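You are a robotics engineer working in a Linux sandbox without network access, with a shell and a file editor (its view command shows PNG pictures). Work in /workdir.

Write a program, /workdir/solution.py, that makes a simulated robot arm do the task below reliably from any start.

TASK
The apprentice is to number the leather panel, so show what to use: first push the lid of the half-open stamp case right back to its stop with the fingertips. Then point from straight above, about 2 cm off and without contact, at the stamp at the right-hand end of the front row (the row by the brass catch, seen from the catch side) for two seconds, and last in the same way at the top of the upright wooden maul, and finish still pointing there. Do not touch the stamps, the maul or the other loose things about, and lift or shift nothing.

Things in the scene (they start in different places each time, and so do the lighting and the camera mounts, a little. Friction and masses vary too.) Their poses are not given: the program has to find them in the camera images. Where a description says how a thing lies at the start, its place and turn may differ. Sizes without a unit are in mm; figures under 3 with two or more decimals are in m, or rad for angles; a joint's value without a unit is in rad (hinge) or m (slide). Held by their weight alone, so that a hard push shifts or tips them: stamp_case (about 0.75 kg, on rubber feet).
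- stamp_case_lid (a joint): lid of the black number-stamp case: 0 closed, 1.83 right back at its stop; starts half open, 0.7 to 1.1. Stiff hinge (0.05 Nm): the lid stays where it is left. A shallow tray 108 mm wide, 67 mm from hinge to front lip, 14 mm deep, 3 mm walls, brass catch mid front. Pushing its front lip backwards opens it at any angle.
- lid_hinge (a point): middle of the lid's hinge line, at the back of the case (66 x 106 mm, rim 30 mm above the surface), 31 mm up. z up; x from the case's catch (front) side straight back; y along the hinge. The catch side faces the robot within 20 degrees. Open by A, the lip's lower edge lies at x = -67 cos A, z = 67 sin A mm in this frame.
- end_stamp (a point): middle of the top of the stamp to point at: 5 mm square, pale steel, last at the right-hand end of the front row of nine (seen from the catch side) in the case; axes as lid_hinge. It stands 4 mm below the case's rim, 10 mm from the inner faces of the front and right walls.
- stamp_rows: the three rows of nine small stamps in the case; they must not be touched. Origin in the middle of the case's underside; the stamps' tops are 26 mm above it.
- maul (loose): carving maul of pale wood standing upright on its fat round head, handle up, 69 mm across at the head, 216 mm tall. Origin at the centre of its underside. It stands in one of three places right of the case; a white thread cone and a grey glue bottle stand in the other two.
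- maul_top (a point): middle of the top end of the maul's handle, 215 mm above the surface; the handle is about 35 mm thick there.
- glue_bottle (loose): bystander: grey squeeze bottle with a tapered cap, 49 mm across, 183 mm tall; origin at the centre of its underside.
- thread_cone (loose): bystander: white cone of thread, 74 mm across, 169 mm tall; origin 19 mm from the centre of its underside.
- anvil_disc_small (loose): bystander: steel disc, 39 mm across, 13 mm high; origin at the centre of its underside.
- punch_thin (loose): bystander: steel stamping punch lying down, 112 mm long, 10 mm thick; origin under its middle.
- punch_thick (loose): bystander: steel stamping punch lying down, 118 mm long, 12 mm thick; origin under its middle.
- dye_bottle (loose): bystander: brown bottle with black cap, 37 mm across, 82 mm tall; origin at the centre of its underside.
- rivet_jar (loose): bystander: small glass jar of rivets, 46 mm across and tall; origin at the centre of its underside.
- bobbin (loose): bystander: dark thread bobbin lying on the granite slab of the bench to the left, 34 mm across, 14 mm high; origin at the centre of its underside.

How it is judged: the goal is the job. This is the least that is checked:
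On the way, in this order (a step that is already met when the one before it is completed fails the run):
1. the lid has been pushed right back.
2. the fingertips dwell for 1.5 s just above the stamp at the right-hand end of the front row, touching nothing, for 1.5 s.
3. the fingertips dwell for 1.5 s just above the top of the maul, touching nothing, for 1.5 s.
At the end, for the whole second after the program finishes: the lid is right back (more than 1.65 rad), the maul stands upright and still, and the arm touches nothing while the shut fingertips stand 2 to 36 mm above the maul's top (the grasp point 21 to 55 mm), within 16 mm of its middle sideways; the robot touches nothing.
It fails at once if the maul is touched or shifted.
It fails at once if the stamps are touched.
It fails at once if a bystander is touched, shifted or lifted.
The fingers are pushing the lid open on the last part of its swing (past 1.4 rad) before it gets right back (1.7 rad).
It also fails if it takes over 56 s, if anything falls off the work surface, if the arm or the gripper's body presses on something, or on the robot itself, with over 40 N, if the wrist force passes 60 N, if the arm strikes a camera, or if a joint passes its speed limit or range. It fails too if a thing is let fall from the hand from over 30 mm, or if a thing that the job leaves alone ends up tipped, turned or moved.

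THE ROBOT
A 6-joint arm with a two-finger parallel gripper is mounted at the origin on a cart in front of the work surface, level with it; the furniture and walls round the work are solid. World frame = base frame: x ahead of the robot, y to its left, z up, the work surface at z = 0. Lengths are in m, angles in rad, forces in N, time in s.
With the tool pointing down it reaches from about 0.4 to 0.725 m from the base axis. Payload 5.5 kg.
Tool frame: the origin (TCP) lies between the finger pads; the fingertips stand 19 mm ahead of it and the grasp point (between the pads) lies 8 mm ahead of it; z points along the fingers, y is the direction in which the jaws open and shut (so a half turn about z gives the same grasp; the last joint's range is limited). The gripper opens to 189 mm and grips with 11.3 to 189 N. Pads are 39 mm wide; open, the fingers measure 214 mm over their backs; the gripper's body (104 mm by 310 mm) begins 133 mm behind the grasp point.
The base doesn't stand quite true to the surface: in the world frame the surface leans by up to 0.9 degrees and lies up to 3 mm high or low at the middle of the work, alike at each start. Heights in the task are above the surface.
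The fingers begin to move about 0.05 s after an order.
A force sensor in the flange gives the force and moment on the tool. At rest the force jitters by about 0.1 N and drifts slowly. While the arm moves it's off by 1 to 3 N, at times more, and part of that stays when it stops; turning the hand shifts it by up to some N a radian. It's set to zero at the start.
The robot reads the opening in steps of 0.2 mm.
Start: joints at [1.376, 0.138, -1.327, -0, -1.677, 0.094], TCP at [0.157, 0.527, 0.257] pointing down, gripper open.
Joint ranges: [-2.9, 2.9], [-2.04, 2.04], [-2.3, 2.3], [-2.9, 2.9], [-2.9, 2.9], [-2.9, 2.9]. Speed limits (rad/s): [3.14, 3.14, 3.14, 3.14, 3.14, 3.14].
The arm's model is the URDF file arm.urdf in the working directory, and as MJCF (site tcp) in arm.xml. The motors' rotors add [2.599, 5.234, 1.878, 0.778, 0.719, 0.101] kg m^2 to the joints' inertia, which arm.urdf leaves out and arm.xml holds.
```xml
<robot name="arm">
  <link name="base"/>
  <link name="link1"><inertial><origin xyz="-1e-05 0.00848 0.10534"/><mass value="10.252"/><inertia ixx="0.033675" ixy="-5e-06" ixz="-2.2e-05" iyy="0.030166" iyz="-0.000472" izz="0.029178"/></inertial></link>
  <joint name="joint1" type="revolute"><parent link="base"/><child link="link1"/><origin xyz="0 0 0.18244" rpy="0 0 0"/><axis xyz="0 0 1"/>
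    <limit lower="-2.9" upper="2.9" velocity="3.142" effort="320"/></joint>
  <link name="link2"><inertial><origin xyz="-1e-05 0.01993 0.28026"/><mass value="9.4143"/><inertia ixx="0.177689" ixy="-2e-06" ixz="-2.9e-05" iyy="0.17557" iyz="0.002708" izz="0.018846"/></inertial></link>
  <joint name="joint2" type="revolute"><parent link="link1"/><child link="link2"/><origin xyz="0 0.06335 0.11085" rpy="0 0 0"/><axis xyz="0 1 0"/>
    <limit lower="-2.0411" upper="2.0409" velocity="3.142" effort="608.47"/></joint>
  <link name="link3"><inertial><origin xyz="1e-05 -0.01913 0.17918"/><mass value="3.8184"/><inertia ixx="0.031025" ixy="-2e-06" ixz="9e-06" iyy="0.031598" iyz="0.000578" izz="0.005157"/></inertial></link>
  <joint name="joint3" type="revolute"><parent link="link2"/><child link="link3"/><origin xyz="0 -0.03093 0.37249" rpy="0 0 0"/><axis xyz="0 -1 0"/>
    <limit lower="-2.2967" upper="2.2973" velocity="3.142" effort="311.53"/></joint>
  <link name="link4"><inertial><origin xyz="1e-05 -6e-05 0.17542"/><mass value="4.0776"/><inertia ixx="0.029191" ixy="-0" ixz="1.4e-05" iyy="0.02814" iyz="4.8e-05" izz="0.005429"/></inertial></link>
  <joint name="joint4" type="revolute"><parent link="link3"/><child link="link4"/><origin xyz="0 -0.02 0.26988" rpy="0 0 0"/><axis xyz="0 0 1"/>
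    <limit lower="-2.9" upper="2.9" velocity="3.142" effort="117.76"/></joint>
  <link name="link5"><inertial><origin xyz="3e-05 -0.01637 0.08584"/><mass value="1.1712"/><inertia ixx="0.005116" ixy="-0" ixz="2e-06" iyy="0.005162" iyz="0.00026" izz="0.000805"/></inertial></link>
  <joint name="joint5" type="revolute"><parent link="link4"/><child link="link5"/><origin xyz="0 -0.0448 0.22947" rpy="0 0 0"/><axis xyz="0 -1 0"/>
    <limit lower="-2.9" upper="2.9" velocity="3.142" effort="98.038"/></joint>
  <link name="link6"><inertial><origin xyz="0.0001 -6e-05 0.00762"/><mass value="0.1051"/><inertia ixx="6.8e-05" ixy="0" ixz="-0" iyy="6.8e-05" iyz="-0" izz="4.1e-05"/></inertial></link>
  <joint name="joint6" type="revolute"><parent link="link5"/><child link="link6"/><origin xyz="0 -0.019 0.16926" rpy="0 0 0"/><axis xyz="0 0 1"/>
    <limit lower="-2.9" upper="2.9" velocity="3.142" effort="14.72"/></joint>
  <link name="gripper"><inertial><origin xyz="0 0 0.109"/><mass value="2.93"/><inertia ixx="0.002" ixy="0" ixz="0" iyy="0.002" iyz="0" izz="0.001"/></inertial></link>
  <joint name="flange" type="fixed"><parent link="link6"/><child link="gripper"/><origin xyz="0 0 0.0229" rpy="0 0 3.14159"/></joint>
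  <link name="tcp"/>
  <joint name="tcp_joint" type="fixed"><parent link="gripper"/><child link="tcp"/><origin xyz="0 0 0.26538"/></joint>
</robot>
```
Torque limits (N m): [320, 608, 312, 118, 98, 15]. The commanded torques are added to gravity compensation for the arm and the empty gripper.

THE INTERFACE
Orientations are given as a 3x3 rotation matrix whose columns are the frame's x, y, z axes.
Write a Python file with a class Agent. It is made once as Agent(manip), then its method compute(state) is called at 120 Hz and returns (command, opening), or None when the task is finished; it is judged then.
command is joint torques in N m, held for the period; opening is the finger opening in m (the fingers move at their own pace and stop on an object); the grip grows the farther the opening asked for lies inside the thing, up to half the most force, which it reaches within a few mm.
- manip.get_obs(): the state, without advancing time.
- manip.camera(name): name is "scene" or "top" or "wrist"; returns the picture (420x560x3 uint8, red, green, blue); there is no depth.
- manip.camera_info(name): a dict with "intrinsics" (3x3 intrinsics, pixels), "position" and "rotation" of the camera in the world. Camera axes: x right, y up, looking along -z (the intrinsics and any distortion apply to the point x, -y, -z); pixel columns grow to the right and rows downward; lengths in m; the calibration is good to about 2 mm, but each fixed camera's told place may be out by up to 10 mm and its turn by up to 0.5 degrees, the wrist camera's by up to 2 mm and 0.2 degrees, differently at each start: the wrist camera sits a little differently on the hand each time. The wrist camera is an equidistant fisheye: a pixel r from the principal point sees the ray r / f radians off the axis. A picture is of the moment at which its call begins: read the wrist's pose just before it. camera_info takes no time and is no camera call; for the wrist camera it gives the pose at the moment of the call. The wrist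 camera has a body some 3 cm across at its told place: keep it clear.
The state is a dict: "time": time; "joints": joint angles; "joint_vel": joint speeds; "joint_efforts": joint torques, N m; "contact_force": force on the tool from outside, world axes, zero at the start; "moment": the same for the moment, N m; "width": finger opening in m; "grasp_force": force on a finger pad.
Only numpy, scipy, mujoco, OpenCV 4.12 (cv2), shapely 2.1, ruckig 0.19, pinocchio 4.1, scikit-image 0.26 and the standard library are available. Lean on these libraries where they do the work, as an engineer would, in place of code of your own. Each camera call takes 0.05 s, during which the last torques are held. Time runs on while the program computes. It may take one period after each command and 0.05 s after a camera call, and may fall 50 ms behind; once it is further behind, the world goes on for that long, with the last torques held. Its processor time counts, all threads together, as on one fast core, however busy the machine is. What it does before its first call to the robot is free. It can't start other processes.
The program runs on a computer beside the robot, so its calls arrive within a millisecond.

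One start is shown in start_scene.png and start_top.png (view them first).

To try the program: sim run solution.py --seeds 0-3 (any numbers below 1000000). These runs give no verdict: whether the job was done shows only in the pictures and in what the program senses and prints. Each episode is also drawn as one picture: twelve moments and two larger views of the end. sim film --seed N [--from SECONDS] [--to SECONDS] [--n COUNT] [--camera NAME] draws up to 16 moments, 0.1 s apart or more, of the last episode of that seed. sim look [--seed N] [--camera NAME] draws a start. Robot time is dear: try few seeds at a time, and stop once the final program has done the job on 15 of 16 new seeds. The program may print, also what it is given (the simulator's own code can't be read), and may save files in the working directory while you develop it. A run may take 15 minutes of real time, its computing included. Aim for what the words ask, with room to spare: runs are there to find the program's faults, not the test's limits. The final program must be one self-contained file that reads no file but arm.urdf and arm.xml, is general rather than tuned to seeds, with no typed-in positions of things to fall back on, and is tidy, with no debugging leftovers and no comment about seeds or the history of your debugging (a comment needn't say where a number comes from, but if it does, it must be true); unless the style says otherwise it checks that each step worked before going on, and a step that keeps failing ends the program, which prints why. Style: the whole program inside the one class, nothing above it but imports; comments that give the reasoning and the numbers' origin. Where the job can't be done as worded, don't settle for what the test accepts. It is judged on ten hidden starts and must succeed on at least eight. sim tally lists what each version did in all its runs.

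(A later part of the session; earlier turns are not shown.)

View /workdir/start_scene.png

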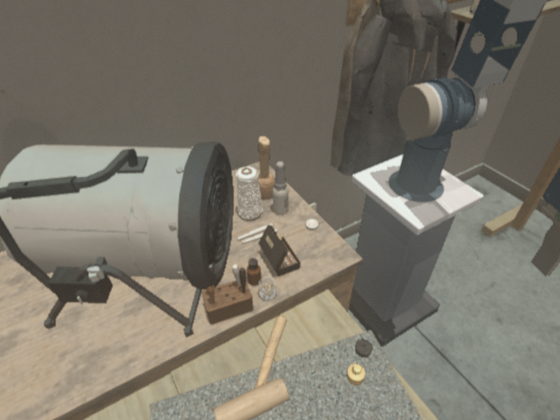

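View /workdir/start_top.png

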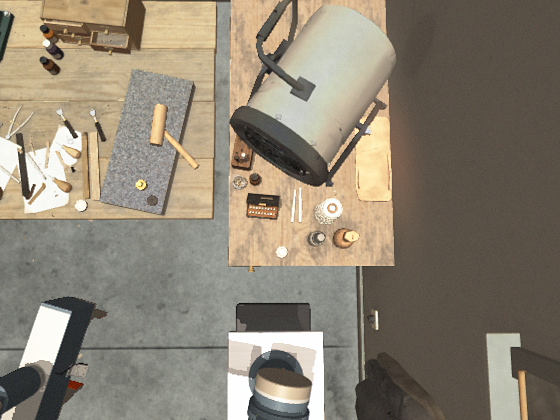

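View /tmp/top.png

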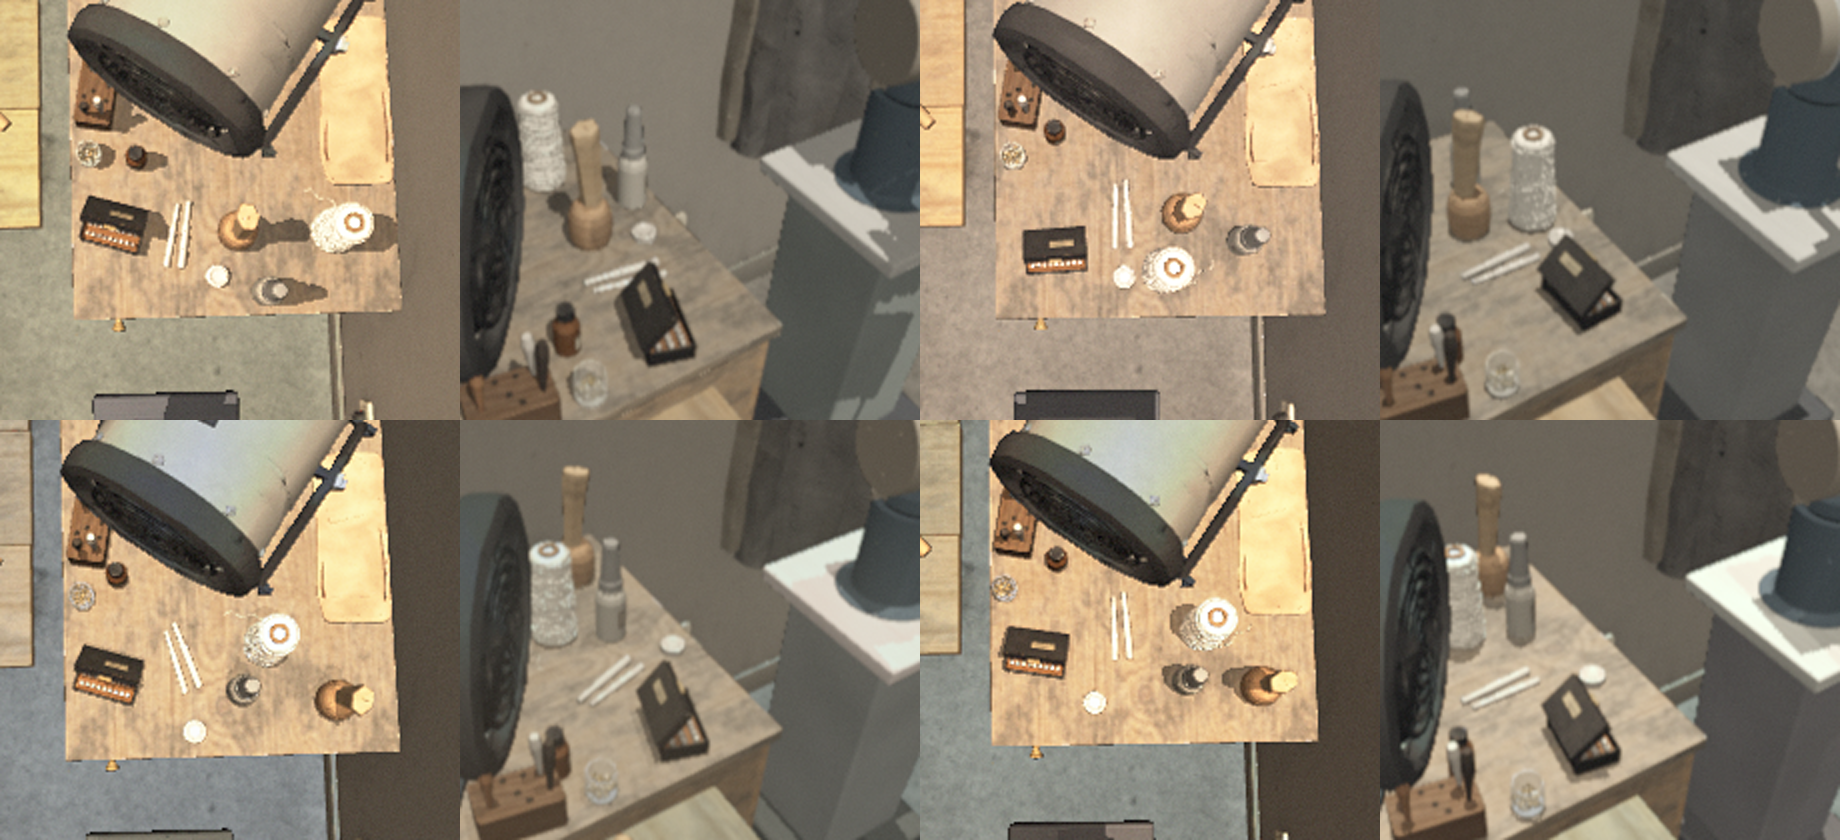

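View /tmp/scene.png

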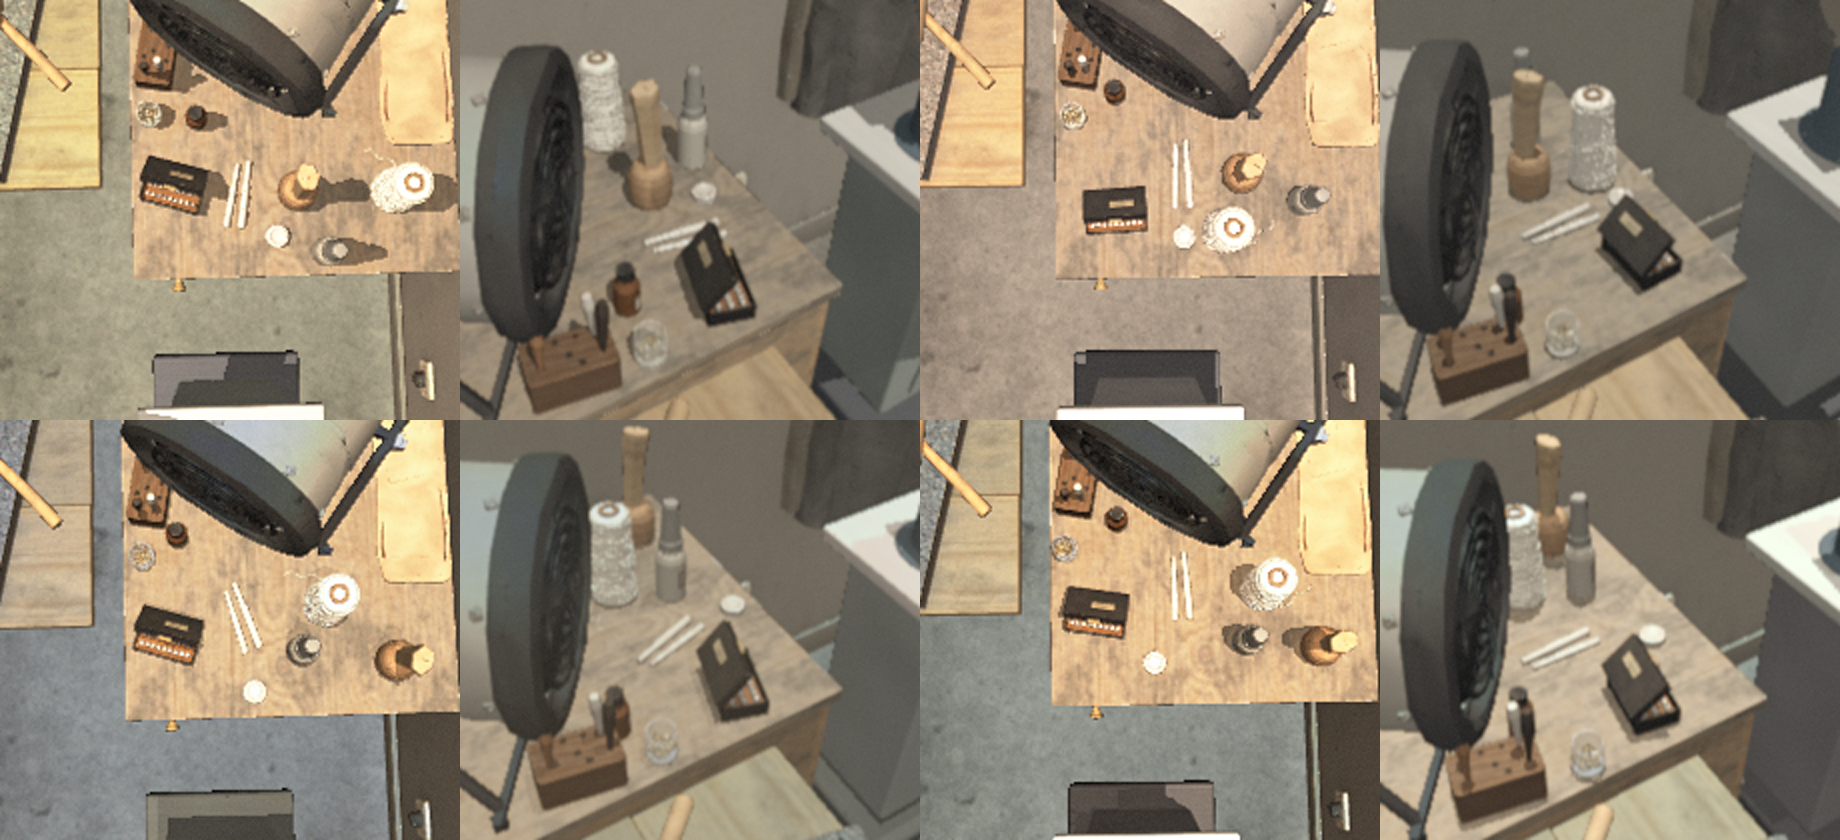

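```bash
cd /workdir; md5sum dev/* pics/*; ls -la pics; sim look --seed 3 --camera top; md5sum pics/look_3.png
```

```text
70615f43bf009cdd4908c09e471f8922  dev/look_scene_2.png
fdf44eef7dcc1b43c740f9f0b1ccefb1  dev/look_scene_3.png
d31bed0d9cce0bcad0c2eac818c9c9d5  dev/look_scene_4.png
cd8524c0bb6cc71711f829c7460b3a36  dev/look_scene_5.png
b991e817f5805b1e2db7441c7c25958e  dev/look_scene_6.png
e3c8caebc9136857bf10115ab3ec1301  dev/look_scene_7.png
28f760c88f7a5a406e75ab4c9bdd1631  dev/look_scene_8.png
5141a84f6079ab237c5ee182e190bc07  dev/look_scene_9.png
70615f43bf009cdd4908c09e471f8922  dev/look_top_2.png
fdf44eef7dcc1b43c740f9f0b1ccefb1  dev/look_top_3.png
d31bed0d9cce0bcad0c2eac818c9c9d5  dev/look_top_4.png
cd8524c0bb6cc71711f829c7460b3a36  dev/look_top_5.png
b991e817f5805b1e2db7441c7c25958e  dev/look_top_6.png
e3c8caebc9136857bf10115ab3ec1301  dev/look_top_7.png
28f760c88f7a5a406e75ab4c9bdd1631  dev/look_top_8.png
5141a84f6079ab237c5ee182e190bc07  dev/look_top_9.png
62444e53b3141c7737e2acaccf4181e1  pics/look_1.png
a7657e2090d26607b2536c1cae34e3c7  pics/look_10.png
32f29051cc90d9698ba1551998b62936  pics/look_11.png
f88090a6cf933dfa9037977ca629e98f  pics/look_12.png
c5d32d4b2112921d488fdf6456f1dc8b  pics/look_13.png
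abc7dc259d249d1beaae3a6d9a0704e0  pics/look_14.png
250334b3d6654674dda696f99da8515c  pics/look_15.png
85742fd41ea4838f399f1dccc854f14e  pics/look_16.png
9a0ac2928581494ae36d6508bc89b75f  pics/look_17.png
70615f43bf009cdd4908c09e471f8922  pics/look_2.png
fdf44eef7dcc1b43c740f9f0b1ccefb1  pics/look_3.png
d31bed0d9cce0bcad0c2eac818c9c9d5  pics/look_4.png
cd8524c0bb6cc71711f829c7460b3a36  pics/look_5.png
b991e817f5805b1e2db7441c7c25958e  pics/look_6.png
e3c8caebc9136857bf10115ab3ec1301  pics/look_7.png
28f760c88f7a5a406e75ab4c9bdd1631  pics/look_8.png
5141a84f6079ab237c5ee182e190bc07  pics/look_9.png
total 5992
drwxr-xr-x 2 agent agent   4096 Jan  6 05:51 .
drwxr-xr-x 4 agent agent   4096 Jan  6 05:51 ..
-rw-r--r-- 1 agent agent 293474 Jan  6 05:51 look_1.png
-rw-r--r-- 1 agent agent 398855 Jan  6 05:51 look_10.png
-rw-r--r-- 1 agent agent 321031 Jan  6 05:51 look_11.png
-rw-r--r-- 1 agent agent 401221 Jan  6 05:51 look_12.png
-rw-r--r-- 1 agent agent 321867 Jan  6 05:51 look_13.png
-rw-r--r-- 1 agent agent 402518 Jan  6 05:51 look_14.png
-rw-r--r-- 1 agent agent 320116 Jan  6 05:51 look_15.png
-rw-r--r-- 1 agent agent 404547 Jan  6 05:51 look_16.png
-rw-r--r-- 1 agent agent 323906 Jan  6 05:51 look_17.png
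-rw-r--r-- 1 agent agent 399740 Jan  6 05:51 look_2.png
-rw-r--r-- 1 agent agent 322380 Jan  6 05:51 look_3.png
-rw-r--r-- 1 agent agent 396647 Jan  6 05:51 look_4.png
-rw-r--r-- 1 agent agent 324403 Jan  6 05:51 look_5.png
-rw-r--r-- 1 agent agent 403018 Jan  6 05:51 look_6.png
-rw-r--r-- 1 agent agent 325205 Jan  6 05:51 look_7.png
-rw-r--r-- 1 agent agent 405256 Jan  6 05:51 look_8.png
-rw-r--r-- 1 agent agent 330501 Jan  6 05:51 look_9.png
picture: /workdir/pics/look_18.png
fdf44eef7dcc1b43c740f9f0b1ccefb1  pics/look_3.png
```

```bash
cd /workdir; rm dev/*; cat > dev/base.py <<'E'
import numpy as np, mujoco, cv2, pickle, time
from scipy.spatial.transform import Rotation as Rot
class Agent:
    def __init__(s, manip):
        s.manip=manip; s.m=mujoco.MjModel.from_xml_path('arm.xml'); s.m.opt.gravity[:]=0; s.d=mujoco.MjData(s.m)
        s.gen=s.script(); s.qd=None; s.open=0.189; s.log=[]; s.shots=[]; s.I=np.zeros(6)
    def fk(s,q):
        s.d.qpos[:]=q; mujoco.mj_kinematics(s.m,s.d); mujoco.mj_comPos(s.m,s.d)
        return s.d.site_xpos[0].copy(), s.d.site_xmat[0].reshape(3,3).copy()
    def ik(s,p,R,q):
        q=q.copy(); J=np.zeros((6,6))
        for i in range(60):
            a,B=s.fk(q); e=np.r_[p-a,Rot.from_matrix(R@B.T).as_rotvec()]
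            if np.abs(e).max()<1e-6: break
            mujoco.mj_jacSite(s.m,s.d,J[:3],J[3:],0); dq=np.linalg.solve(J.T@J+1e-6*np.eye(6),J.T@e); q+=dq*min(1,.3/np.abs(dq).max())
        else: print('ik fail',p)
        return q
    def movej(s,q1,T):
        q0=s.qd.copy(); t0=s.st['time']
        while True:
            u=min(1,(s.st['time']-t0)/T); D=q1-q0
            s.qd=q0+D*(10*u**3-15*u**4+6*u**5); s.vd=D*30*u*u*(1-u)**2/T; s.ad=D*60*u*(1-u)*(1-2*u)/T/T
            yield
            if u>=1: break
    def wait(s,T):
        t0=s.st['time']
        while s.st['time']<t0+T: yield
    def shot(s,n):
        o=s.manip.get_obs(); i=s.manip.camera_info(n); im=s.manip.camera(n)
        s.shots.append(dict(name=n,info=i,im=im,q=o['joints'],tcp=s.fk(o['joints']),w=o['width']))
    def compute(s,st):
        s.st=st; q=np.array(st['joints']); v=np.array(st['joint_vel'])
        if s.qd is None: s.qd=q.copy(); s.vd=np.zeros(6); s.ad=np.zeros(6)
        try: next(s.gen)
        except StopIteration:
            pickle.dump(dict(shots=s.shots,log=s.log),open('dev/d_%d.pkl'%(time.time()*10),'wb')); return None
        s.d.qpos[:]=q; s.d.qvel[:]=v; mujoco.mj_forward(s.m,s.d); M=np.zeros((6,6)); mujoco.mj_fullM(s.m,M,s.d.qM) if hasattr(s.d,'qM') else mujoco.mj_fullM(s.m,s.d,M)
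        w=25; e=s.qd-q; s.I+=e/120
        tau=M@(s.ad+w*w*e+2*w*.9*(s.vd-v)+w**3*.15*s.I)+s.d.qfrc_bias
        s.log.append(np.r_[st['time'],q,s.qd,tau,st['contact_force'],st['width'],v])
        return tau,s.open
E
cat dev/base.py > dev/r1.py; cat >> dev/r1.py <<'E'
    def script(s):
        for n in ['scene','top','wrist']:
            print(n,s.manip.camera_info(n)); s.shot(n); yield from s.wait(.1)
        print(s.st); p,R=s.fk(s.qd); print(p,R)
        s.open=0
        yield from s.movej(s.ik(p+[0,0,.12],R,s.qd),1.2)
        yield from s.wait(1)
        for n in ['scene','top','wrist']:
            s.shot(n); yield from s.wait(.1)
        print(s.st)
E
python -c "import mujoco;print(mujoco.__version__, mujoco.mj_fullM.__doc__)"; sim run dev/r1.py --seeds 0; ls dev
```

```text
3.10.0 mj_fullM(m: mujoco._structs.MjModel, d: mujoco._structs.MjData, dst: typing.Annotated[numpy.typing.NDArray[numpy.float64], "[m, n]", "flags.writeable", "flags.c_contiguous"]) -> None

Convert sparse inertia matrix into full (i.e. dense) matrix.

seed 0: stopped at 0.05 s: the program stopped with an error, or used up its computing time (0.05 s)
  peaks (forces smoothed over 0.04 s; joint_speed as a share of its limit): {'wrist_N': 0.12, 'joint_speed': 0.0}
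  printed:
    Traceback (most recent call last):
      File "/workdir/dev/r1.py", line 37, in compute
        s.d.qpos[:]=q; s.d.qvel[:]=v; mujoco.mj_forward(s.m,s.d); M=np.zeros((6,6)); mujoco.mj_fullM(s.m,M,s.d.qM) if hasattr(s.d,'qM') else mujoco.mj_fullM(s.m,s.d,M)
                                                                                     ~~~~~~~~~~~~~~~^^^^^^^^^^^^^^
    TypeError: mj_fullM(): incompatible function arguments. The following argument types are supported:
        1. (m: mujoco._structs.MjModel, d: mujoco._structs.MjData, dst: typing.Annotated[numpy.typing.NDArray[numpy.float64], "[m, n]", "flags.writeable", "flags.c_contiguous"]) -> None
    
    Invoked with: <mujoco._structs.MjModel object at 0x7fdb83eb3d70>, array([[0., 0., 0., 0., 0., 0.],
           [0., 0., 0., 0., 0., 0.],
           [0., 0., 0., 0., 0., 0.],
           [0., 0., 0., 0., 0., 0.],
           [0., 0., 0., 0., 0., 0.],
           [0., 0., 0., 0., 0., 0.]]), array([ 5.26244645e+00,  1.01284399e+01, -2.17234638e-01,  4.09885688e+00,
           -2.26154737e+00,  4.35173979e-02,  1.08184878e+00, -1.25817373e-01,
            1.49604483e-01,  5.47529884e-01,  1.00389143e+00,  6.75691135e-03,
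            2.32010132e-01,  1.37550604e-01,  5.14289603e-02,  1.02041001e-01,
           -9.36779035e-07, -1.08133507e-04, -7.75570732e-07, -1.17879177e-06,
           -1.03521937e-03])
    scene {'intrinsics': array([[378.31296545,   0.        , 278.48137729],
           [  0.        , 378.31296545, 212.18649426],
           [  0.        ,   0.        ,   1.        ]]), 'position': array([0.93591544, 0.63587746, 0.7970626 ]), 'rotation': array([[-0.83494974, -0.36336498,  0.41330959],
           [ 0.55029933, -0.54384477,  0.63356414],
           [-0.00543876,  0.75643821,  0.65404255]])}
1 run
base.py
r1.py
```

```bash
cd /workdir; sed -i "s/mujoco.mj_fullM(s.m,M,s.d.qM) if hasattr(s.d,'qM') else //" dev/base.py dev/r1.py; sim run dev/r1.py --seeds 0; ls dev pics
```

```text
seed 0: ran (4.13 s)
  peaks (forces smoothed over 0.04 s; joint_speed as a share of its limit): {'wrist_N': 2.59, 'joint_speed': 0.17}
  printed:
    scene {'intrinsics': array([[378.31296545,   0.        , 278.48137729],
           [  0.        , 378.31296545, 212.18649426],
           [  0.        ,   0.        ,   1.        ]]), 'position': array([0.93591544, 0.63587746, 0.7970626 ]), 'rotation': array([[-0.83494974, -0.36336498,  0.41330959],
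           [ 0.55029933, -0.54384477,  0.63356414],
           [-0.00543876,  0.75643821,  0.65404255]])}
    top {'intrinsics': array([[420.97886648,   0.        , 275.28133175],
           [  0.        , 420.97886648, 206.26608951],
           [  0.        ,   0.        ,   1.        ]]), 'position': array([0.43464202, 0.04034471, 1.45625313]), 'rotation': array([[-1.55324976e-04,  9.95336200e-01, -9.64667025e-02],
           [-9.99991016e-01,  2.54023896e-04,  4.23112587e-03],
           [ 4.23589759e-03,  9.64664931e-02,  9.95327219e-01]])}
    wrist {'intrinsics': array([[325.1922621 ,   0.        , 279.40433236],
           [  0.        , 325.1922621 , 199.81886771],
           [  0.        ,   0.        ,   1.        ]]), 'position': array([0.16821098, 0.62706972, 0.48236783]), 'rotation': array([[ 9.58573928e-01,  2.73994697e-01,  7.78648165e-02],
           [-2.84842742e-01,  9.22825493e-01,  2.59340938e-01],
           [-7.97595670e-04, -2.70776690e-01,  9.62641859e-01]])}
    {'time': 0.3083, 'joints': array([ 1.37560356e+00,  1.37989728e-01, -1.32781050e+00,  1.14326414e-04,
           -1.67670239e+00,  9.36014425e-02]), 'joint_vel': array([-0.00048547, -0.00043264,  0.00014342, -0.00013833,  0.0004122 ,
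           -0.00011014]), 'joint_efforts': array([-4.89273569e-01, -5.43825505e+01,  4.49721766e+01, -2.66589112e+00,
           -1.39758466e-02, -1.92416393e-03]), 'contact_force': array([ 0.12323605, -0.16431049,  0.0385761 ]), 'moment': array([-0.00691901, -0.00245948,  0.0063545 ]), 'grasp_force': 0.0, 'width': 0.188595}
    [0.15652868 0.52707048 0.25702425] [[ 2.84778627e-01  9.58593266e-01 -2.89013115e-04]
     [ 9.58592869e-01 -2.84778773e-01 -8.72817360e-04]
     [-9.18981644e-04 -2.84861819e-05 -9.99999577e-01]]
    {'time': 2.825, 'joints': array([ 1.37560603e+00,  2.20055916e-01, -9.86223308e-01,  1.08286200e-04,
           -1.93655507e+00,  9.35996693e-02]), 'joint_vel': array([-0.00012362,  0.00042993, -0.00075552, -0.00013463,  0.00033034,
           -0.0001207 ]), 'joint_efforts': array([-1.28421635e+00, -3.59780547e+01,  5.83478595e+01, -2.67068237e+00,
           -1.66102606e+00, -5.40978120e-03]), 'contact_force': array([ 0.03401168,  0.60702355, -0.91461947]), 'moment': array([ 0.01650681, -0.00738432, -0.00683615]), 'grasp_force': 0.0, 'width': 0.000495}
seed 0 drawn, picture: /workdir/pics/film_2_0.png
1 run
dev:
base.py
d_17992147591.pkl
r1.py

pics:
film_2_0.png
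look_1.png
look_10.png
look_11.png
look_12.png
look_13.png
look_14.png
look_15.png
look_16.png
look_17.png
look_18.png
look_2.png
look_3.png
look_4.png
look_5.png
look_6.png
look_7.png
look_8.png
look_9.png
```

```bash
cd /workdir; python -c "
import pickle,glob,cv2,numpy as np
np.set_printoptions(precision=4,suppress=True,linewidth=150)
D=pickle.load(open(sorted(glob.glob('dev/d_*'))[-1],'rb'))
for s in D['shots']:
    if s['name']=='wrist':
        p,R=s['tcp']; print(R.T@(s['info']['position']-p)); print(R.T@s['info']['rotation'])
L=np.array(D['log']); print(np.abs(L[:,1:7]-L[:,7:13]).max(0)); print(L[::12,[0,22,19,20,21]].T); print((L[:,1:7]-L[:,7:13])[::20]*1000)
cv2.imwrite('/tmp/a.png',np.vstack([np.hstack([s['im'][...,::-1] for s in D['shots'][i:i+3]]) for i in (0,3)]))
"
```

View /tmp/a.png

View /workdir/pics/film_2_0.png

```text
[ 0.099  -0.0173 -0.2254]
[[-0.0001  0.9629  0.2699]
 [ 1.     -0.0001  0.0008]
 [ 0.0008  0.2699 -0.9629]]
[ 0.099  -0.0173 -0.2254]
[[-0.0001  0.9629  0.2699]
 [ 1.     -0.0001  0.0008]
 [ 0.0008  0.2699 -0.9629]]
[0.     0.0055 0.0108 0.     0.0081 0.    ]
[[ 0.      0.2     0.35    0.45    0.55    0.65    0.75    0.85    0.95    1.05    1.15    1.25    1.35    1.45    1.55    1.65    1.75    1.85
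   1.95    2.05    2.15    2.25    2.35    2.45    2.6     2.8   ]
 [ 0.1886  0.1886  0.1886  0.1723  0.1439  0.114   0.0842  0.0541  0.0241  0.0035  0.0005  0.0005  0.0005  0.0005  0.0005  0.0005  0.0005  0.0005
   0.0005  0.0005  0.0005  0.0005  0.0005  0.0005  0.0005  0.0005]
 [ 0.     -0.2742  0.125   0.0831 -0.5886 -0.5145 -1.6129  0.2785 -0.7917 -0.2439  0.4618 -0.4514 -0.5023 -0.1639  0.0083 -0.0316  0.3636  0.2067
   0.2    -0.0386  0.0193 -0.1477  0.0598 -0.0791 -0.0218  0.2134]
 [ 0.     -0.0713  0.1763 -0.1286 -0.2547  1.1344 -0.309  -0.8098 -0.6008  0.3934  0.2233 -0.1892  0.0357  0.3073  0.3848  0.8867  0.646   0.997
   0.6884  0.3939  0.6903  0.7756  0.4802  0.7949  0.7348  0.6213]
 [ 0.     -0.1258  0.1653  0.25   -3.0373 -1.1022 -0.651  -0.5285 -0.7258  0.3994  0.5004  1.0194  0.3644  0.043  -0.7368 -0.6777 -0.9111 -0.8744
  -0.6109 -0.9603 -0.9331 -0.9044 -0.6134 -0.8572 -0.6611 -0.8063]]
[[ 0.      0.      0.      0.      0.      0.    ]
 [ 0.0025 -0.0044 -0.0006 -0.0014  0.0018  0.0017]
 [ 0.0035 -1.9811 -7.5058  0.0103  5.7787  0.001 ]
 [ 0.0025 -5.3222 -9.598  -0.0017  7.0088 -0.0022]
 [ 0.005  -2.928  -5.3723 -0.0066  3.6397 -0.0086]
 [-0.0002 -1.3083 -2.6544 -0.0148  1.413  -0.017 ]
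 [ 0.001  -0.441  -0.9275 -0.0169  0.0777 -0.0236]
 [ 0.0023  0.1206  0.3009 -0.0215 -0.71   -0.0288]
 [ 0.0046  0.3217  0.8973 -0.0177 -0.9209 -0.0293]
 [ 0.0026  0.3203  0.9004 -0.0153 -0.9067 -0.0287]
 [ 0.0022  0.3197  0.8973 -0.015  -0.9086 -0.0294]
 [ 0.0023  0.3213  0.8996 -0.0159 -0.9057 -0.0288]
 [ 0.0029  0.3216  0.8996 -0.0139 -0.9038 -0.0293]
 [ 0.003   0.322   0.9002 -0.0136 -0.9062 -0.0267]
 [ 0.003   0.3205  0.8998 -0.017  -0.9061 -0.027 ]
 [ 0.0015  0.322   0.8983 -0.0161 -0.9069 -0.028 ]]
```

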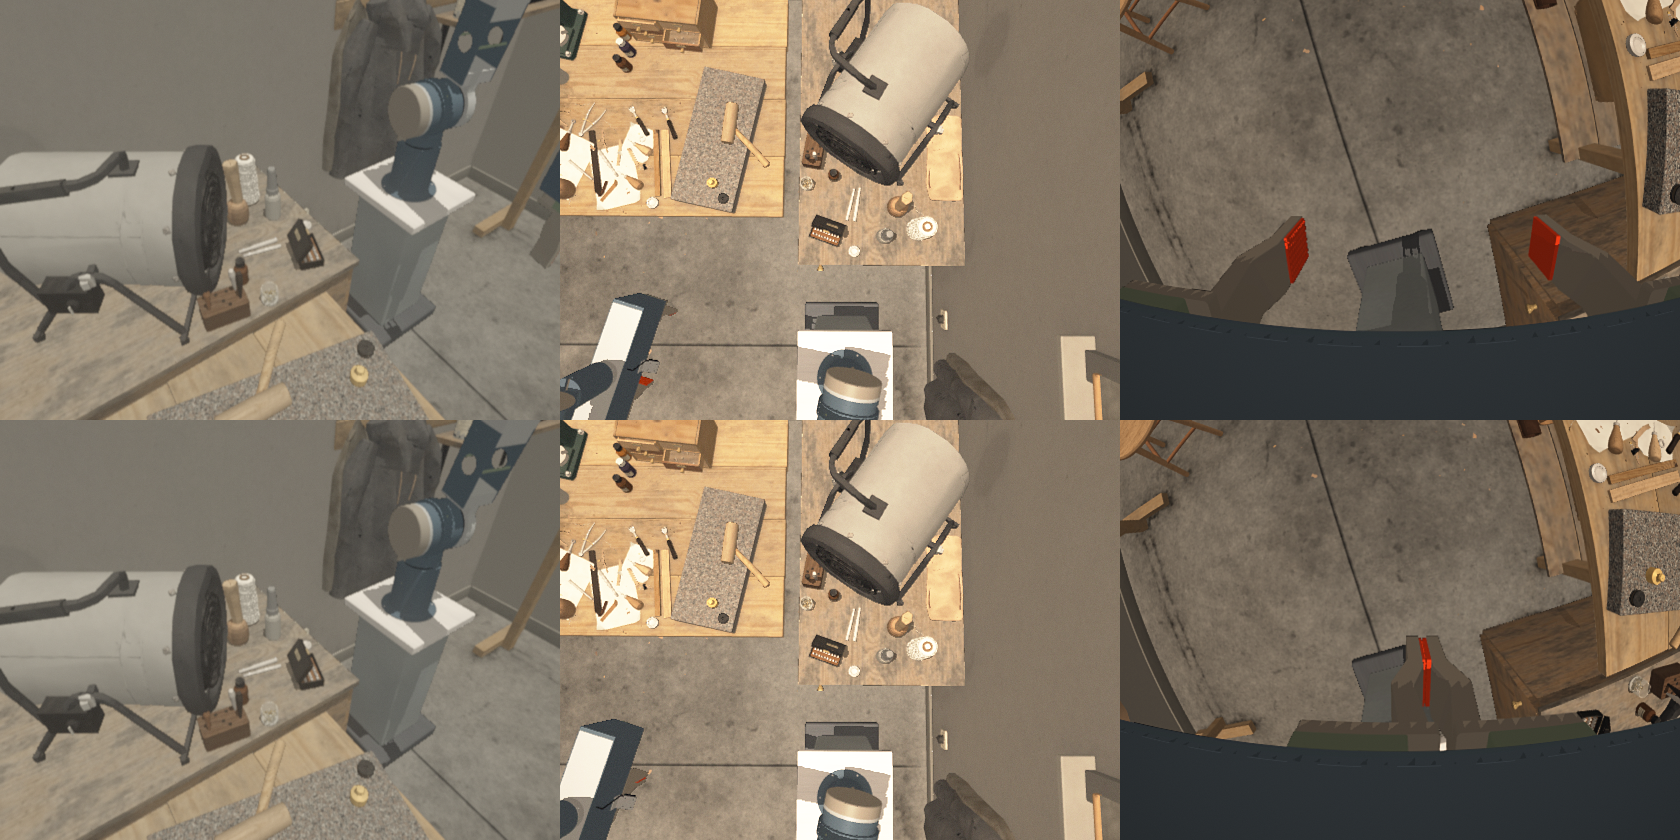

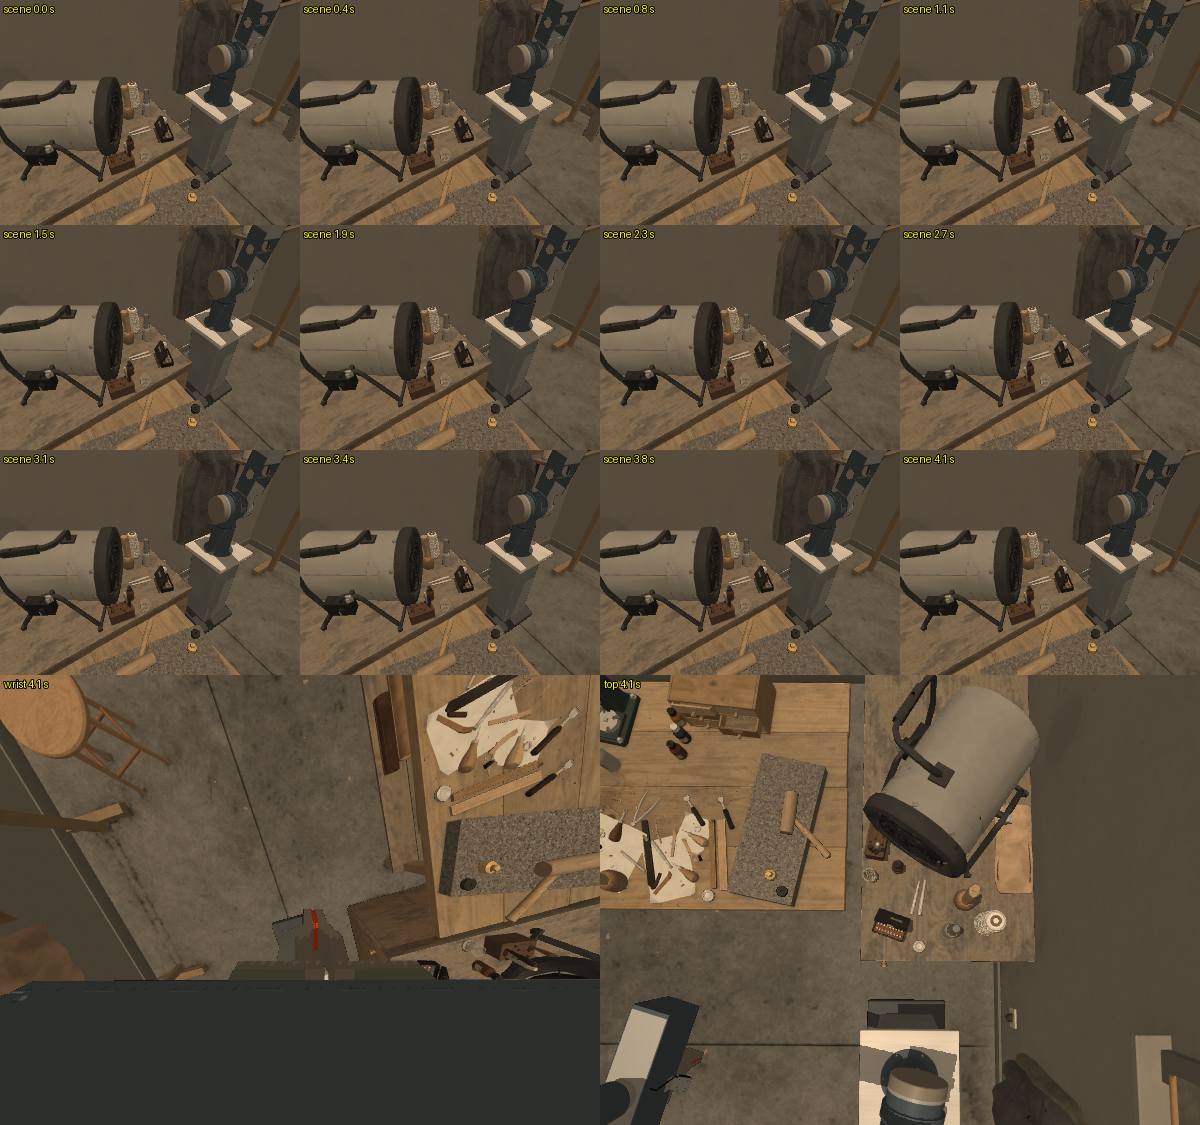

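```bash
cd /workdir; python -c "import matplotlib" ; cat > dev/util.py <<'E'
import pickle,glob,cv2,numpy as np
np.set_printoptions(precision=4,suppress=True,linewidth=170)
def load(i=-1): return pickle.load(open(sorted(glob.glob('/workdir/dev/d_*'))[i],'rb'))
def ray(s,uv):
    K=s['info']['intrinsics']; uv=np.atleast_2d(uv).astype(float); x=(uv-K[:2,2])/K[0,0]
    if s['name']=='wrist':
        r=np.linalg.norm(x,axis=1,keepdims=True); d=np.c_[x*np.sin(r)/r,np.cos(r)]
    else: d=np.c_[x,np.ones(len(x))]
    d=d*[1,-1,-1]@s['info']['rotation'].T; return d/np.linalg.norm(d,axis=1,keepdims=True)
def proj(s,P):
    K=s['info']['intrinsics']; c=(np.atleast_2d(P)-s['info']['position'])@s['info']['rotation']*[1,-1,-1]
    if s['name']=='wrist':
        r=np.linalg.norm(c[:,:2],axis=1,keepdims=True); x=c[:,:2]/r*np.arctan2(r,c[:,2:])
    else: x=c[:,:2]/c[:,2:]
    return x*K[0,0]+K[:2,2]
def onz(s,uv,z):
    d=ray(s,uv); o=s['info']['position']; return o+d*((z-o[2])/d[:,2:])
def tri(obs):
    A=np.zeros((3,3));b=np.zeros(3)
    for s,uv in obs:
        d=ray(s,uv)[0];M=np.eye(3)-np.outer(d,d);A+=M;b+=M@s['info']['position']
    return np.linalg.solve(A,b)
E
cd dev; python -c "
from util import *
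D=load();L=np.array(D['log'])
for r in L[15:200:5]: print(r[0],r[13:19][[1,2,4]],r[23:29][[1,2,4]])
sc,tp,wr=D['shots'][:3]
print('case',onz(tp,[268,231],.03),'table',onz(tp,[[238,265],[404,265],[240,5],[395,5]],0),'tall',onz(tp,[[340,207],[326,236],[360,228]],0.03))
from scipy.optimize import least_squares
cv2.imwrite('/tmp/a.png',np.hstack([cv2.resize(sc['im'][100:380,0:280,::-1],None,fx=3,fy=3),cv2.resize(tp['im'][0:280,200:480,::-1],None,fx=3,fy=3)]))
"
```

View /tmp/a.png

```text
0.275 [-0.0666 -0.0786 -0.013 ] [0.0003 0.0006 0.0002]
0.3167 [ 0.1837  0.4422 -0.0185] [-0.0004 -0.0005 -0.0007]
0.3583 [ 0.211   4.3446 -0.6338] [-0.0003 -0.0002 -0.0001]
0.4 [ 0.1504 12.5381 -1.8697] [ 0.0002 -0.0003  0.0008]
0.4417 [ 0.4139 26.0325 -3.818 ] [ 0.     -0.001   0.0004]
0.4833 [ 8.1456 33.0231 -5.0549] [-0.0001  0.0572 -0.0438]
0.525 [24.9362 32.5498 -5.1146] [ 0.      0.1442 -0.114 ]
0.5667 [29.3939 31.6789 -5.0142] [ 0.0342  0.236  -0.1834]
0.6083 [28.0041 31.2884 -4.9945] [ 0.0696  0.3141 -0.241 ]
0.65 [26.3049 31.3883 -4.9718] [ 0.095   0.3763 -0.2885]
0.6917 [25.8912 31.1495 -4.9825] [ 0.1108  0.4278 -0.3269]
0.7333 [24.6979 31.0976 -4.9402] [ 0.1235  0.4689 -0.3588]
0.775 [25.7113 30.3743 -4.8958] [ 0.1285  0.502  -0.3835]
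0.8167 [25.3129 29.8482 -4.828 ] [ 0.1341  0.5262 -0.4018]
0.8583 [25.1392 29.2883 -4.739 ] [ 0.1365  0.5396 -0.4121]
0.9 [25.4462 28.3413 -4.6005] [ 0.1363  0.5453 -0.4165]
0.9417 [25.0834 27.7575 -4.4749] [ 0.1347  0.5393 -0.4122]
0.9833 [25.1865 26.6152 -4.2949] [ 0.1303  0.5254 -0.4011]
1.025 [25.2635 25.5167 -4.1586] [ 0.124   0.5022 -0.3821]
1.0667 [24.9553 24.6871 -3.9789] [ 0.1161  0.4689 -0.357 ]
1.1083 [24.9778 23.6998 -3.791 ] [ 0.1058  0.4278 -0.3256]
1.15 [24.7956 22.8738 -3.6156] [ 0.0941  0.3801 -0.2896]
1.1917 [25.4479 21.7496 -3.4698] [ 0.0797  0.3284 -0.249 ]
1.2333 [24.3101 21.3477 -3.3391] [ 0.0677  0.2718 -0.2064]
1.275 [24.9264 20.537  -3.2595] [ 0.0523  0.2155 -0.1621]
1.3167 [24.5545 20.3036 -3.1819] [ 0.0389  0.1593 -0.1198]
1.3583 [24.1938 20.4346 -3.2001] [ 0.0264  0.106  -0.0794]
1.4 [24.0847 20.6735 -3.261 ] [ 0.0153  0.0606 -0.0447]
1.4417 [24.3539 21.1521 -3.389 ] [ 0.006   0.0257 -0.0178]
1.4833 [24.0386 22.3291 -3.5887] [ 0.001   0.0038 -0.0018]
1.525 [23.9778 22.9197 -3.6478] [0.     0.0004 0.    ]
1.5667 [23.5882 22.7181 -3.5813] [ 0.0007  0.0006 -0.0001]
1.6083 [24.1089 22.2847 -3.4847] [-0.0005  0.0008 -0.0003]
1.65 [23.743  22.2317 -3.4309] [-0.0002 -0.0001  0.0001]
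1.6917 [23.62   22.157  -3.3588] [-0.0004 -0.0012  0.0003]
1.7333 [23.2425 21.8604 -3.3327] [ 0.0003 -0.0005  0.001 ]
1.775 [23.1419 21.5862 -3.2269] [ 0.0004 -0.0003  0.0002]
case [[0.4888 0.0589 0.03  ]] table [[ 0.3735  0.162   0.    ]
 [ 0.3733 -0.4078  0.    ]
 [ 1.3124  0.1626  0.    ]
 [ 1.3137 -0.4028  0.    ]] tall [[ 0.5704 -0.1861  0.03  ]
 [ 0.4719 -0.1373  0.03  ]
 [ 0.4989 -0.2529  0.03  ]]
Traceback (most recent call last):
  File "<string>", line 1, in <module>
    import matplotlib
ModuleNotFoundError: No module named 'matplotlib'
```

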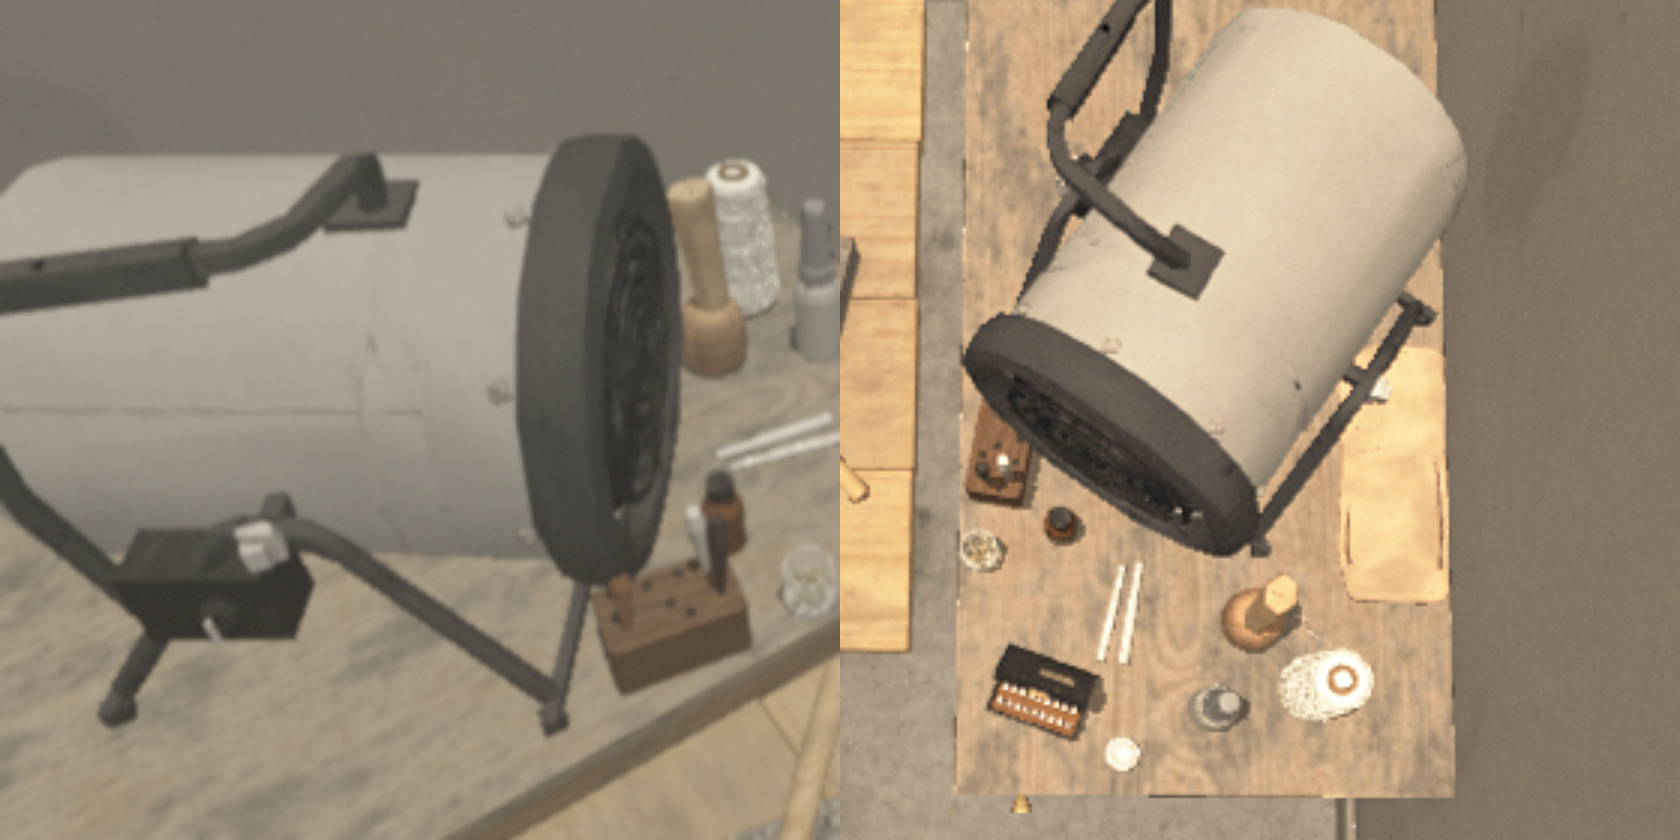

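```bash
cd /workdir/dev; cat > heat.py <<'E'
from util import *
from scipy.optimize import least_squares
D=load(0);sc,tp,wr=D['shots'][:3]
T=lambda x,y:((x-840)/3+200-.33,y/3-.33); S=lambda x,y:(x/3-.33,y/3+100-.33)
print(tri([(tp,T(1147,268)),(sc,S(408,224))]),tri([(tp,T(1198,298)),(sc,S(417,182))]),tri([(tp,T(1110,346)),(sc,S(516,216))]))
print('maul',tri([(tp,T(1278,592)),(sc,S(688,188))]),'cone',tri([(tp,T(1342,678)),(sc,S(733,172))]),'bottle',tri([(tp,T(1228,704)),(sc,S(814,204))]))
print('awl',tri([(tp,T(1002,462)),(sc,S(695,512))]),'dye',tri([(tp,T(1061,519)),(sc,S(718,480))]))
tpts=np.array([T(*p) for p in [(965,362),(985,400),(1040,455),(1110,503),(1170,538),(1215,553),(1010,358),(1100,398),(1190,470)]])
spts=np.array([S(*p) for p in [(630,140),(655,175),(675,250),(681,340),(672,450),(650,530),(620,575),(590,440),(588,300),(600,200)]])
def circ(x):
    n=np.array([np.cos(x[3])*np.cos(x[4]),np.sin(x[3])*np.cos(x[4]),np.sin(x[4])]);a=np.cross(n,[0,0,1]);a/=np.linalg.norm(a);b=np.cross(a,n)
    t=np.linspace(0,2*np.pi,2000)[:,None];return x[:3]+x[5]*(a*np.cos(t)+b*np.sin(t))
def f(x):
    C=circ(x);return np.r_[[np.linalg.norm(proj(tp,C)-p,axis=1).min() for p in tpts],[np.linalg.norm(proj(sc,C)-p,axis=1).min() for p in spts]]
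r=least_squares(f,[.7,0,.3,-.6,0,.15],diff_step=1e-2);print(r.x,r.fun);print(circ(r.x)[::100])
E
python heat.py
```

```text
[ 0.8439 -0.0319  0.3727] [ 0.8203 -0.0781  0.3709] [ 0.778  -0.0003  0.3706]
maul [ 0.5768 -0.1692  0.2264] cone [ 0.4943 -0.2408  0.1763] bottle [ 0.4693 -0.1236  0.1937]
awl [0.7248 0.1063 0.1427] dye [0.6741 0.0435 0.089 ]
[ 0.7062 -0.0047  0.2142 -0.5937 -0.0146  0.1708] [1.3721 1.534  1.1036 1.9517 1.9346 3.253  3.3047 4.6995 2.6845 2.7806 0.8304 3.2584 3.5274 1.9036 0.9602 0.9388 2.1634 2.6907 3.3173]
[[ 0.6107 -0.1463  0.2142]
 [ 0.616  -0.1398  0.267 ]
 [ 0.6302 -0.1201  0.3147]
 [ 0.6518 -0.089   0.3525]
 [ 0.6787 -0.0497  0.3767]
 [ 0.7084 -0.006   0.3851]
 [ 0.7378  0.0378  0.3767]
 [ 0.7642  0.0775  0.3523]
 [ 0.7849  0.1091  0.3145]
 [ 0.7978  0.1296  0.2668]
 [ 0.8018  0.1369  0.214 ]
 [ 0.7965  0.1303  0.1612]
 [ 0.7822  0.1105  0.1136]
 [ 0.7606  0.0794  0.0758]
 [ 0.7336  0.0401  0.0516]
 [ 0.7039 -0.0036  0.0434]
 [ 0.6745 -0.0475  0.0519]
 [ 0.6482 -0.0871  0.0763]
 [ 0.6275 -0.1187  0.1142]
 [ 0.6146 -0.1391  0.1619]]
```

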